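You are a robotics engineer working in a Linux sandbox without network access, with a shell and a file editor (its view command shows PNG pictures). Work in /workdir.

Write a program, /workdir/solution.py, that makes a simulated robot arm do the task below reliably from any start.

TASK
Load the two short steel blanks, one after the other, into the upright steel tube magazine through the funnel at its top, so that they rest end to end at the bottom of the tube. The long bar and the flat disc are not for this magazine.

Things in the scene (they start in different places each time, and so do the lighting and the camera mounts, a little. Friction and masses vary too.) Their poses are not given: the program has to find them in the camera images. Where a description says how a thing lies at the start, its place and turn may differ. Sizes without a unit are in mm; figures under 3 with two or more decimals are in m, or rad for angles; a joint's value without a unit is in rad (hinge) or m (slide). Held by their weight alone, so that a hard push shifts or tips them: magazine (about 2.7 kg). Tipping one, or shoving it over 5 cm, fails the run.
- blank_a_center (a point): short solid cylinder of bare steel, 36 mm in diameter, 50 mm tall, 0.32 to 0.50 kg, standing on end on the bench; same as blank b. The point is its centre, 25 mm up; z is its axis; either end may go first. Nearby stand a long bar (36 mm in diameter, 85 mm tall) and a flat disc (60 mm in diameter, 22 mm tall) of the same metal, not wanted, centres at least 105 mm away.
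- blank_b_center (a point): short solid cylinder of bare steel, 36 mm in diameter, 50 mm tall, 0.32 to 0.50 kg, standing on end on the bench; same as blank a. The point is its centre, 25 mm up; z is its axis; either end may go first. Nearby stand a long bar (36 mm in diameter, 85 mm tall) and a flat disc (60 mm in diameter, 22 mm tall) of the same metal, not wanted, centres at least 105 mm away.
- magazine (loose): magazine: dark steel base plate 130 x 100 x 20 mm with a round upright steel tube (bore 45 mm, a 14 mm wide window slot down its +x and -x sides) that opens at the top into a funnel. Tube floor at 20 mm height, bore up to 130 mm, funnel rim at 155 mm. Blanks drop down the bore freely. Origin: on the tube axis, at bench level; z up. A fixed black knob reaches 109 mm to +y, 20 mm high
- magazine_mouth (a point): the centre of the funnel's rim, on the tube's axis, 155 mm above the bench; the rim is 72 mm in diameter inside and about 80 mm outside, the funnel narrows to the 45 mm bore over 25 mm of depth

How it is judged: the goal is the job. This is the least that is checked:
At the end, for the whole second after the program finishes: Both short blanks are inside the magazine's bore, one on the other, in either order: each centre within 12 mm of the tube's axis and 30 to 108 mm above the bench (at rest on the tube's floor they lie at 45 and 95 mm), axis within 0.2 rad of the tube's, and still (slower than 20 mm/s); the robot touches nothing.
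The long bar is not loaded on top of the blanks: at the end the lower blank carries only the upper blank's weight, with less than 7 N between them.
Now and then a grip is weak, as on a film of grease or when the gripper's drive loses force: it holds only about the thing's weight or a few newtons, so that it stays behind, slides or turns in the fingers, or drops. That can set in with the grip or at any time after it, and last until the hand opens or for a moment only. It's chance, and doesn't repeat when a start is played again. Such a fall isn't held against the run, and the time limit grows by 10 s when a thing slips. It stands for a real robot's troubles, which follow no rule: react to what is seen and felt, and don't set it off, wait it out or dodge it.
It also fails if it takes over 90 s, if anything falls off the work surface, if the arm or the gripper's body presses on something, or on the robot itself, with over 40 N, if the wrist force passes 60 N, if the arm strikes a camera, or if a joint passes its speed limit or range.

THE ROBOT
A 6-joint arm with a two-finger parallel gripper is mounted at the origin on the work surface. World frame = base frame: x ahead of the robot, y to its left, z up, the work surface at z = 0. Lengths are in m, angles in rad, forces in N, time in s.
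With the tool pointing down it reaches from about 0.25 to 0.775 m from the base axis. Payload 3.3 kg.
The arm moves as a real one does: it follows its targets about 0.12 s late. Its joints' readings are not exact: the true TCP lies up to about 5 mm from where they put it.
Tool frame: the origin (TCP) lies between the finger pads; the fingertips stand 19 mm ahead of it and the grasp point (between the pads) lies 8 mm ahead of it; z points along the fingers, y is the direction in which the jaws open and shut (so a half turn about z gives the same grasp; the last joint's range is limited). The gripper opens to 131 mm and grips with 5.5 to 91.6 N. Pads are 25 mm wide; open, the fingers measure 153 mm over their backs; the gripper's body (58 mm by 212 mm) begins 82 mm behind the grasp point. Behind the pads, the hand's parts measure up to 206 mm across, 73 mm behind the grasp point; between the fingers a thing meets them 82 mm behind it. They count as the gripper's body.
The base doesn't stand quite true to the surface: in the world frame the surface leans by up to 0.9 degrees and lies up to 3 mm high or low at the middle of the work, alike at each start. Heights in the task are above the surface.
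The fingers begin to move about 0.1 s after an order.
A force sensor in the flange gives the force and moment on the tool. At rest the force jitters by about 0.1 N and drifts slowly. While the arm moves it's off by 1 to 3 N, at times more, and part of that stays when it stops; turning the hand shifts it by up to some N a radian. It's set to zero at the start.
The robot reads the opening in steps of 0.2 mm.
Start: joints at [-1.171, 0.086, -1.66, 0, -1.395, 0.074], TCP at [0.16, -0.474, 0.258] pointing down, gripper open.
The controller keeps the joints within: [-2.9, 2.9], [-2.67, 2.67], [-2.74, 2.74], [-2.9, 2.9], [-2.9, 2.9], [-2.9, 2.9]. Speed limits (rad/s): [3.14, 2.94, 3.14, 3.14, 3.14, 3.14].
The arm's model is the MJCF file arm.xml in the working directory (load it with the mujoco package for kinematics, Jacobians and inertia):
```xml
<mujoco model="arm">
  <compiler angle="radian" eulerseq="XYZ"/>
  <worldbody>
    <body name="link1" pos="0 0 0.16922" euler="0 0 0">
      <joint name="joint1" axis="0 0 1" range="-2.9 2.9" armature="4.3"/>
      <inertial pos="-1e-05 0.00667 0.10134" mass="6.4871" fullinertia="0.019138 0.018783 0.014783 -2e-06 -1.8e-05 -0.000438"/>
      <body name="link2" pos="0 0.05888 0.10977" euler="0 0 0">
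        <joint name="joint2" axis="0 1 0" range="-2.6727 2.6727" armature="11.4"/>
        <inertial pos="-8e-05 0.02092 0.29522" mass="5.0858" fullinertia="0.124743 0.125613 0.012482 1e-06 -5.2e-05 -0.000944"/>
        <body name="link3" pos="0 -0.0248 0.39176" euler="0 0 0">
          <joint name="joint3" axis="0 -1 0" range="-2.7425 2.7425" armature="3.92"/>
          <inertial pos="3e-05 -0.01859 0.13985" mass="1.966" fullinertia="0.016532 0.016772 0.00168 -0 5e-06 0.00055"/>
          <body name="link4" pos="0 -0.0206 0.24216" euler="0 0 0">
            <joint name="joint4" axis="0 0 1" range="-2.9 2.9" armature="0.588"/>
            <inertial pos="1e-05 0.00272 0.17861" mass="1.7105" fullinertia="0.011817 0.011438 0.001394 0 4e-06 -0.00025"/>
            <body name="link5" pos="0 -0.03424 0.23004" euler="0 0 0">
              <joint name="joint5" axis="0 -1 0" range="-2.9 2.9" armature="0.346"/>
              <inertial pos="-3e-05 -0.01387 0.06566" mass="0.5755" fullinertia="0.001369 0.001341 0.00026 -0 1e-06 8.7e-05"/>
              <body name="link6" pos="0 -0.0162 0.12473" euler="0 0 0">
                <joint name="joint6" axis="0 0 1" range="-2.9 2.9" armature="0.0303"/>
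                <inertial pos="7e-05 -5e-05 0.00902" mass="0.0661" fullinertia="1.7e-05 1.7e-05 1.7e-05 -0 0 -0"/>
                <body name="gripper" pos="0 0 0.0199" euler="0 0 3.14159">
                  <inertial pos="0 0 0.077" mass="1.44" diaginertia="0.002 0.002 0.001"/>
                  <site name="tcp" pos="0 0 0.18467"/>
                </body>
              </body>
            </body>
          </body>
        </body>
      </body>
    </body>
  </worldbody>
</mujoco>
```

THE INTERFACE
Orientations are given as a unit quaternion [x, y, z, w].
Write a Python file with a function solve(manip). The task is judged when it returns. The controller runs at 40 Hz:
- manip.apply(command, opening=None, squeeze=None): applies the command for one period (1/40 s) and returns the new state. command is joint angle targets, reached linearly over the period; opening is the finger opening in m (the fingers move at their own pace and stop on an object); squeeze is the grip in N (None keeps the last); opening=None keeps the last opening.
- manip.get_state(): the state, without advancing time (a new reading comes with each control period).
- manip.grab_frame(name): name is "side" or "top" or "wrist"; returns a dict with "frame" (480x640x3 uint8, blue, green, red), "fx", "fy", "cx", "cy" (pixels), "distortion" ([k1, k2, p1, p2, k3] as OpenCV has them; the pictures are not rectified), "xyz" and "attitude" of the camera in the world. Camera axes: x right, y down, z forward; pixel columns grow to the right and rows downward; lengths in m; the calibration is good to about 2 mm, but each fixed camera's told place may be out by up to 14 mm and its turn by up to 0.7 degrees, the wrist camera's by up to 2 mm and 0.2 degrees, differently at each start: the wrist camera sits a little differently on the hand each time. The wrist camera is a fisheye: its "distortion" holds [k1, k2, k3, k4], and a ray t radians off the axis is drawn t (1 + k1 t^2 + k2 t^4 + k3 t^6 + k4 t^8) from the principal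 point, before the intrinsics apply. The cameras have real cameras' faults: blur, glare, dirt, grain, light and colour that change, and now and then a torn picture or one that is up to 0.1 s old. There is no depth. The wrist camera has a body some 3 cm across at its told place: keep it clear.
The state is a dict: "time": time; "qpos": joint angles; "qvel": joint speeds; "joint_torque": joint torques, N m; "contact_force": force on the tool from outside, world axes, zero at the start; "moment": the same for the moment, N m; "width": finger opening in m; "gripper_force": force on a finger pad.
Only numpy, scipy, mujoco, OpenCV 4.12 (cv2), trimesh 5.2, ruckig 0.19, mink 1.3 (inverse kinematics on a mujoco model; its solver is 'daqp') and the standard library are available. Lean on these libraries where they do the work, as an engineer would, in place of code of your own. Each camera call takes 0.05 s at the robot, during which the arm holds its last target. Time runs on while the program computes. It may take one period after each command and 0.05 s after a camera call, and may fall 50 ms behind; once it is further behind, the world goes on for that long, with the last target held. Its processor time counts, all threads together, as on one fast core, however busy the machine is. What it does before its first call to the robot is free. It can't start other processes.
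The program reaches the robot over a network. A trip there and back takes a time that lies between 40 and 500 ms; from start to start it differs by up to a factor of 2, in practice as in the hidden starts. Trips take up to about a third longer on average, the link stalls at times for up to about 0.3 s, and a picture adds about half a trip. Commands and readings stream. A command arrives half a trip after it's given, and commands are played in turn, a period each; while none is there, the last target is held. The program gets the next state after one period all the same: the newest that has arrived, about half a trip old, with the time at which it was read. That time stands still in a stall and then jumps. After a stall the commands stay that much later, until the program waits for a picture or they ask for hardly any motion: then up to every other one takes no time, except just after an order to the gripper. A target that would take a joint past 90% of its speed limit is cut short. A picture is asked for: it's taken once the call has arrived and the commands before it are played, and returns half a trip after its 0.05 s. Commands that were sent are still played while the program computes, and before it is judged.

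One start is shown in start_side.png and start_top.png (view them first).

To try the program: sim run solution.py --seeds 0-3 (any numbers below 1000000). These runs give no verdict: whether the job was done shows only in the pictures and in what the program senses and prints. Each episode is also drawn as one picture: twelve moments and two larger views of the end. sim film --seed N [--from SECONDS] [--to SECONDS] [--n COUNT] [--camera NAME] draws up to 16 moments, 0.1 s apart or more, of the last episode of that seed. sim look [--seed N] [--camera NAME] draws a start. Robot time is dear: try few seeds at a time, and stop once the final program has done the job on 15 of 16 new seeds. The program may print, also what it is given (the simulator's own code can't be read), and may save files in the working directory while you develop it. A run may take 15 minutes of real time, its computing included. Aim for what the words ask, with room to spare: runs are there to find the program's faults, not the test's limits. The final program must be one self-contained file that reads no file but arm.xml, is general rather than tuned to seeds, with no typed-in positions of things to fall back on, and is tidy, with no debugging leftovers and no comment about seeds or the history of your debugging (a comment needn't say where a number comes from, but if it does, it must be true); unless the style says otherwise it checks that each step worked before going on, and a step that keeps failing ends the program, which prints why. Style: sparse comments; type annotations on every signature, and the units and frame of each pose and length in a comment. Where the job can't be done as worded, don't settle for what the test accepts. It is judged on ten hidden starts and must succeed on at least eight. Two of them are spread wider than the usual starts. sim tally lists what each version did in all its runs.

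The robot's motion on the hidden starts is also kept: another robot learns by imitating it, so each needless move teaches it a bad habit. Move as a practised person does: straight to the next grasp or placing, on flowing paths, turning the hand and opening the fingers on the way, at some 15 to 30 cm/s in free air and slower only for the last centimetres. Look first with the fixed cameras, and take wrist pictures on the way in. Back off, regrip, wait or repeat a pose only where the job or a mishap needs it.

View /workdir/start_side.png

View /workdir/start_top.png

```bash
cd /workdir; ls -la; sim --help; sim run --help; sim look --help; sim film --help; nproc; python --version
```

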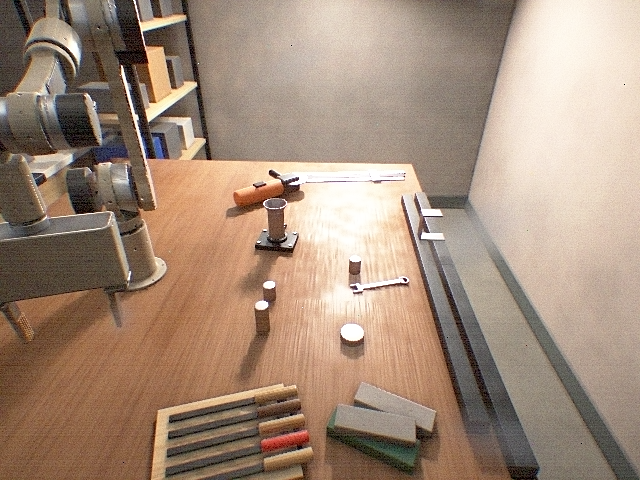

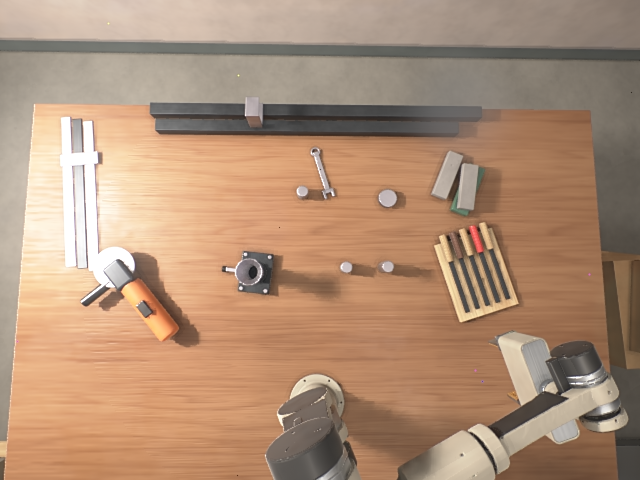

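```text
total 896
drwxr-xr-x  3 agent agent   4096 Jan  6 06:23 .
drwxr-xr-x 23 root  root    4096 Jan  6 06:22 ..
-rw-r--r--  1 agent agent   2087 Jan  1  1970 arm.xml
drwxr-xr-x  2 agent agent   4096 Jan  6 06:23 pics
-rw-r--r--  1 agent agent 614504 Jan  1  1970 start_side.png
-rw-r--r--  1 agent agent 281462 Jan  1  1970 start_top.png
usage: sim [-h] {run,look,film,tally} ...

positional arguments:
  {run,look,film,tally}

options:
  -h, --help            show this help message and exit
usage: sim run [-h] [--seeds SEEDS] [--film] program

positional arguments:
  program

options:
  -h, --help     show this help message and exit
  --seeds SEEDS
  --film
usage: sim look [-h] [--seed SEED] [--camera CAMERA]

options:
  -h, --help       show this help message and exit
  --seed SEED
  --camera CAMERA
usage: sim film [-h] [--seed SEED] [--from START] [--to STOP] [--n N]
                [--camera CAMERA]

options:
  -h, --help       show this help message and exit
  --seed SEED
  --from START
  --to STOP
  --n N
  --camera CAMERA
4
Python 3.13.15
```

```bash
cd /workdir; for s in 0 1 2 3 4 5; do sim look --seed $s --camera top; done; sim look --seed 0 --camera wrist; sim look --seed 1; ls -la pics
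```

```text
picture: /workdir/pics/look_1.png
picture: /workdir/pics/look_2.png
picture: /workdir/pics/look_3.png
picture: /workdir/pics/look_4.png
picture: /workdir/pics/look_5.png
picture: /workdir/pics/look_6.png
picture: /workdir/pics/look_7.png
picture: /workdir/pics/look_8.png
total 2964
drwxr-xr-x 2 agent agent   4096 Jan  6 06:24 .
drwxr-xr-x 3 agent agent   4096 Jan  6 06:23 ..
-rw-r--r-- 1 agent agent 290457 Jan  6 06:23 look_1.png
-rw-r--r-- 1 agent agent 310715 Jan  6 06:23 look_2.png
-rw-r--r-- 1 agent agent 565602 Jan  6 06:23 look_3.png
-rw-r--r-- 1 agent agent 409040 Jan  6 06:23 look_4.png
-rw-r--r-- 1 agent agent 296582 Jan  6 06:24 look_5.png
-rw-r--r-- 1 agent agent 285226 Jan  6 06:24 look_6.png
-rw-r--r-- 1 agent agent 442103 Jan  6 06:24 look_7.png
-rw-r--r-- 1 agent agent 415771 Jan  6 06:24 look_8.png
```

```bash
cd /workdir; python -c "
import cv2,numpy as np
im=[cv2.imread(f'pics/look_{i}.png') for i in range(1,9)]
print([i.shape for i in im])
cv2.imwrite('m.png',np.vstack([np.hstack(im[0:3]),np.hstack(im[3:6])]))"
```

View /workdir/m.png

View /workdir/pics/look_7.png

View /workdir/pics/look_8.png

```text
[(480, 640, 3), (480, 640, 3), (480, 640, 3), (480, 640, 3), (480, 640, 3), (480, 640, 3), (480, 640, 3), (480, 640, 3)]
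```

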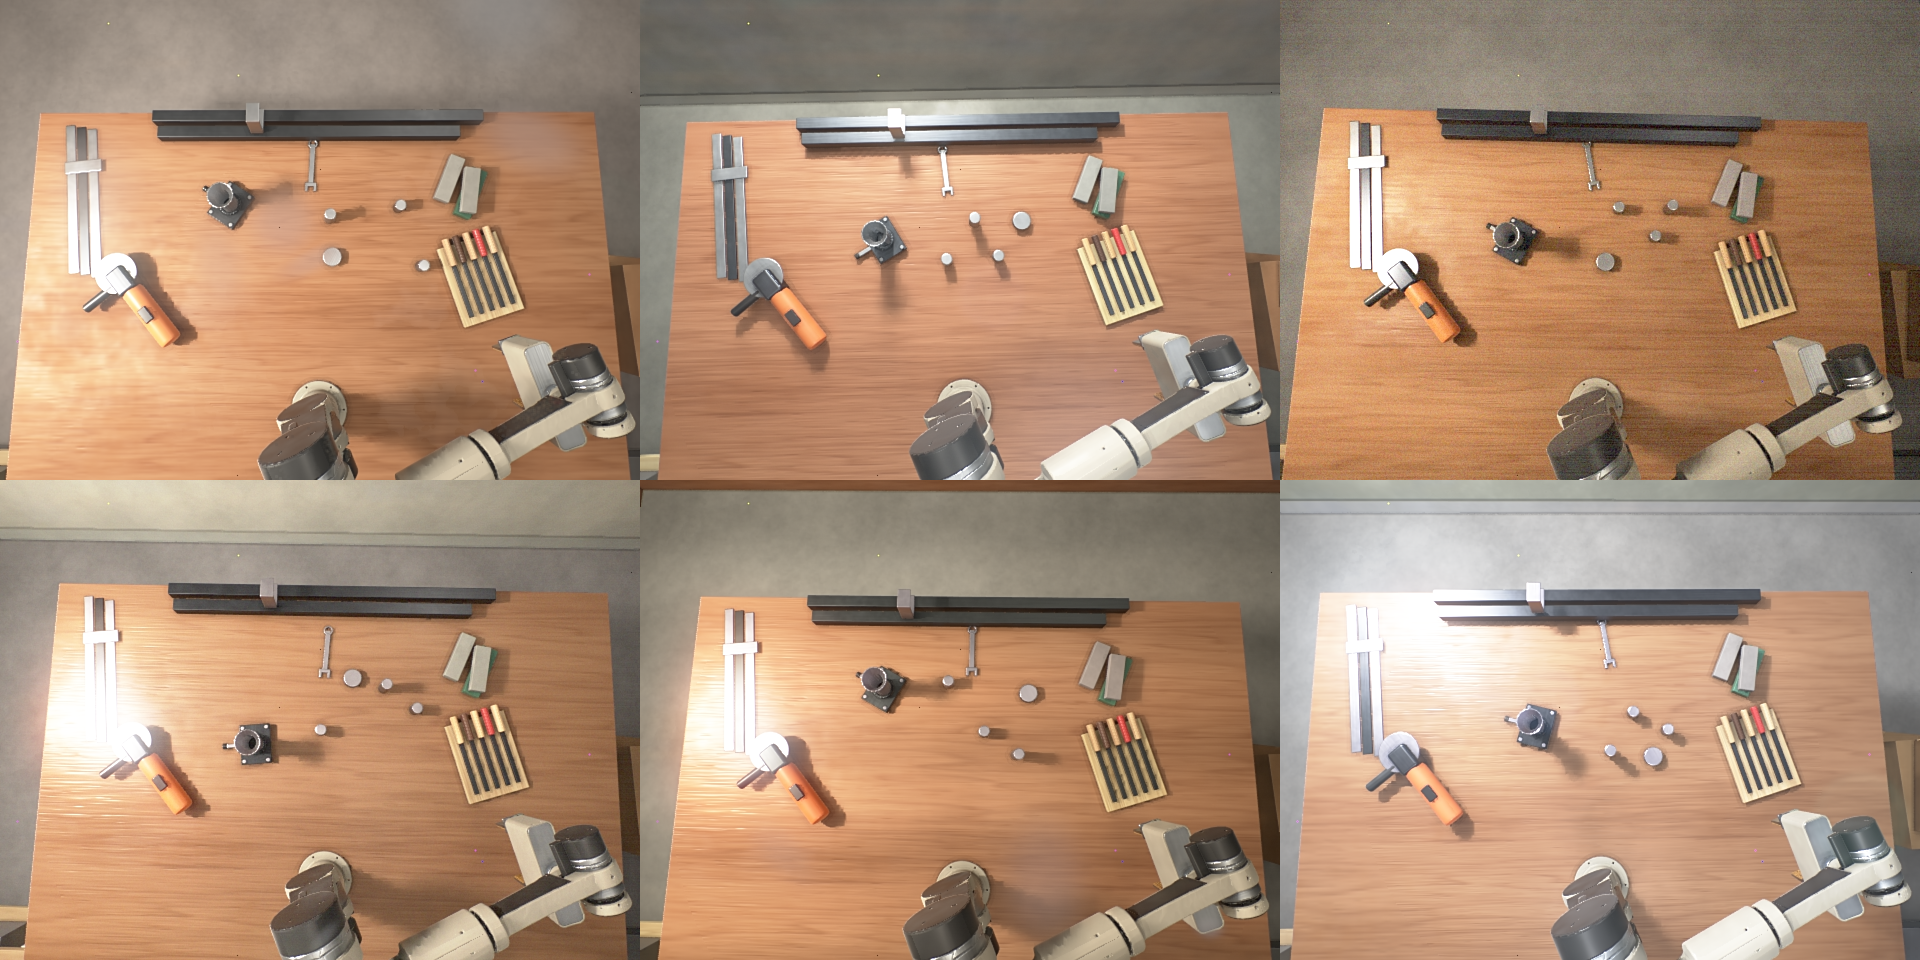

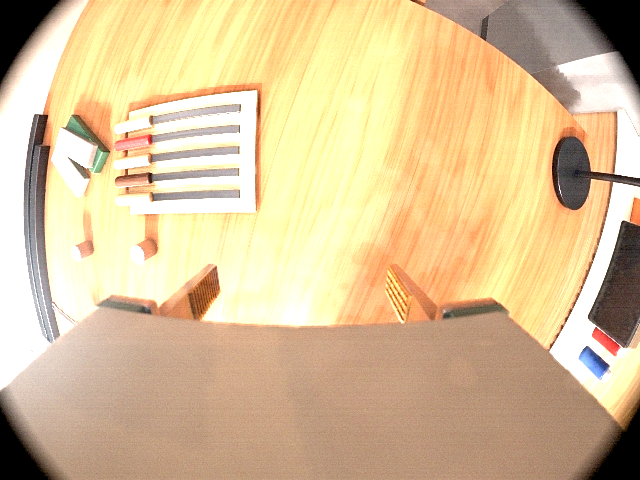

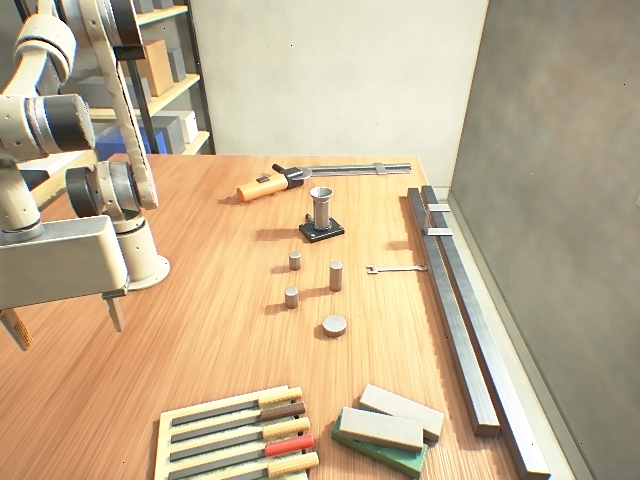

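```bash
cd /workdir; mkdir -p data dev; cat > dev/cap.py <<'E'
import pickle,time,os,numpy as np
def solve(manip):
    out={'s0':manip.get_state()}
    for n in ['top','side','wrist','top','side']:
        f=manip.grab_frame(n); out.setdefault(n,[]).append(f)
        print(n,manip.get_state()['time'],{k:np.round(v,4).tolist() for k,v in f.items() if k!='frame'} if len(out[n])==1 else '')
    print(out['s0'])
    k=len([x for x in os.listdir('data') if x.startswith('cap')])
    pickle.dump(out,open(f'data/cap{k}.pkl','wb'))
E
time sim run dev/cap.py --seeds 0-1; ls data
```

```text
seed 0: ran (2.58 s)
  peaks (forces smoothed over 0.04 s; joint_speed as a share of its limit): {'wrist_N': 0.02, 'joint_speed': 0.0}
  printed:
    top 0.1917 {'fx': 382.3, 'fy': 382.3, 'cx': 320.9, 'cy': 238.3, 'distortion': [0.0, 0.0, 0.0, 0.0, 0.0], 'xyz': [0.3928, -0.0091, 1.2463], 'attitude': [-0.7012, 0.7105, -0.0411, 0.0423]}
    side 0.4333 {'fx': 404.4, 'fy': 404.4, 'cx': 310.3, 'cy': 243.7, 'distortion': [0.0579, 0.0, 0.0, 0.0, 0.0], 'xyz': [0.6078, -0.957, 0.7275], 'attitude': [0.8776, 0.0385, -0.0221, -0.4774]}
    wrist 0.6917 {'fx': 265.145, 'fy': 265.475, 'cx': 315.96, 'cy': 238.75, 'distortion': [-0.0184, -0.0012, -0.0013, 0.0], 'xyz': [0.1747, -0.5552, 0.4213], 'attitude': [-0.1608, 0.9774, 0.1354, -0.0224]}
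    top 0.9417 
    side 1.2083 
    {'time': 0.0, 'qpos': array([-1.17100534e+00,  8.64891188e-02, -1.66078509e+00,  1.12789020e-04,
           -1.39520616e+00,  7.39895891e-02]), 'qvel': array([ 7.08661013e-04, -3.81124290e-04, -1.11640179e-03, -6.06624344e-04,
           -1.32690911e-03,  1.18492701e-06]), 'joint_torque': array([ 5.68929082e-02, -2.81985797e+01,  1.91810983e+01, -9.60080644e-01,
            4.41333863e-02,  1.52721429e-03]), 'contact_force': array([0., 0., 0.]), 'moment': array([-5.06505935e-05, -7.12670032e-04,  4.31101514e-04]), 'gripper_force': 0.0, 'width': 0.1311}
seed 1: ran (2.69 s)
  peaks (forces smoothed over 0.04 s; joint_speed as a share of its limit): {'wrist_N': 0.02, 'joint_speed': 0.0}
  printed:
    top 0.1917 {'fx': 382.3, 'fy': 382.3, 'cx': 320.9, 'cy': 238.3, 'distortion': [0.0, 0.0, 0.0, 0.0, 0.0], 'xyz': [0.3654, 0.0044, 1.2612], 'attitude': [-0.6983, 0.7129, -0.0412, 0.0491]}
    side 0.45 {'fx': 404.4, 'fy': 404.4, 'cx': 310.3, 'cy': 243.7, 'distortion': [0.0579, 0.0, 0.0, 0.0, 0.0], 'xyz': [0.6076, -0.9436, 0.743], 'attitude': [0.8824, 0.0218, -0.0294, -0.4691]}
    wrist 0.7417 {'fx': 265.145, 'fy': 265.475, 'cx': 315.96, 'cy': 238.75, 'distortion': [-0.0184, -0.0012, -0.0013, 0.0], 'xyz': [0.1747, -0.5552, 0.4213], 'attitude': [-0.1608, 0.9774, 0.1354, -0.0224]}
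    top 1.0333 
    side 1.2917 
    {'time': 0.0, 'qpos': array([-1.17100048e+00,  8.64935742e-02, -1.66079187e+00,  1.07949935e-04,
           -1.39520479e+00,  7.40024481e-02]), 'qvel': array([-0.00022474,  0.00027686, -0.00091732, -0.00010104,  0.00127046,
            0.00117892]), 'joint_torque': array([ 5.77436498e-02, -2.82037242e+01,  1.91830400e+01, -9.59498031e-01,
            4.84685764e-02,  3.61129862e-03]), 'contact_force': array([0., 0., 0.]), 'moment': array([0.00826025, 0.00550652, 0.00311255]), 'gripper_force': 0.0, 'width': 0.1311}
2 run
cap0.pkl
cap1.pkl

real	0m19.987s
user	0m0.096s
sys	0m0.025s
```

```bash
cd /workdir; sed -i '/print/d' dev/cap.py; time sim run dev/cap.py --seeds 2-15 | grep -v peaks; cat > dev/v.py <<'E'
import pickle,cv2,numpy as np
D=[pickle.load(open(f'data/cap{k}.pkl','rb')) for k in range(16)]
def mont(ims,c):
    ims=list(ims)
    while len(ims)%c: ims.append(ims[0]*0)
    return np.vstack([np.hstack(ims[i:i+c]) for i in range(0,len(ims),c)])
cv2.imwrite('m.png',mont([cv2.resize(d['top'][0]['frame'][140:320,170:470],None,fx=1.6,fy=1.6,interpolation=cv2.INTER_CUBIC) for d in D],4))
cv2.imwrite('m2.png',mont([cv2.resize(d['side'][0]['frame'][160:400,190:450],None,fx=1.8,fy=1.8,interpolation=cv2.INTER_CUBIC) for d in D],4))
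E
python dev/v.py
```

View /workdir/m.png

View /workdir/m2.png

```text
seed 2: ran (2.92 s)
seed 3: ran (2.47 s)
seed 4: ran (2.98 s)
seed 5: ran (2.53 s)
seed 6: ran (2.76 s)
seed 7: ran (2.68 s)
seed 8: ran (2.96 s)
seed 9: ran (2.5 s)
seed 10: ran (2.78 s)
seed 11: ran (2.91 s)
seed 12: ran (2.96 s)
seed 13: ran (2.45 s)
seed 14: ran (2.53 s)
seed 15: ran (2.68 s)
14 run

real	1m41.484s
user	0m0.088s
sys	0m0.027s
```

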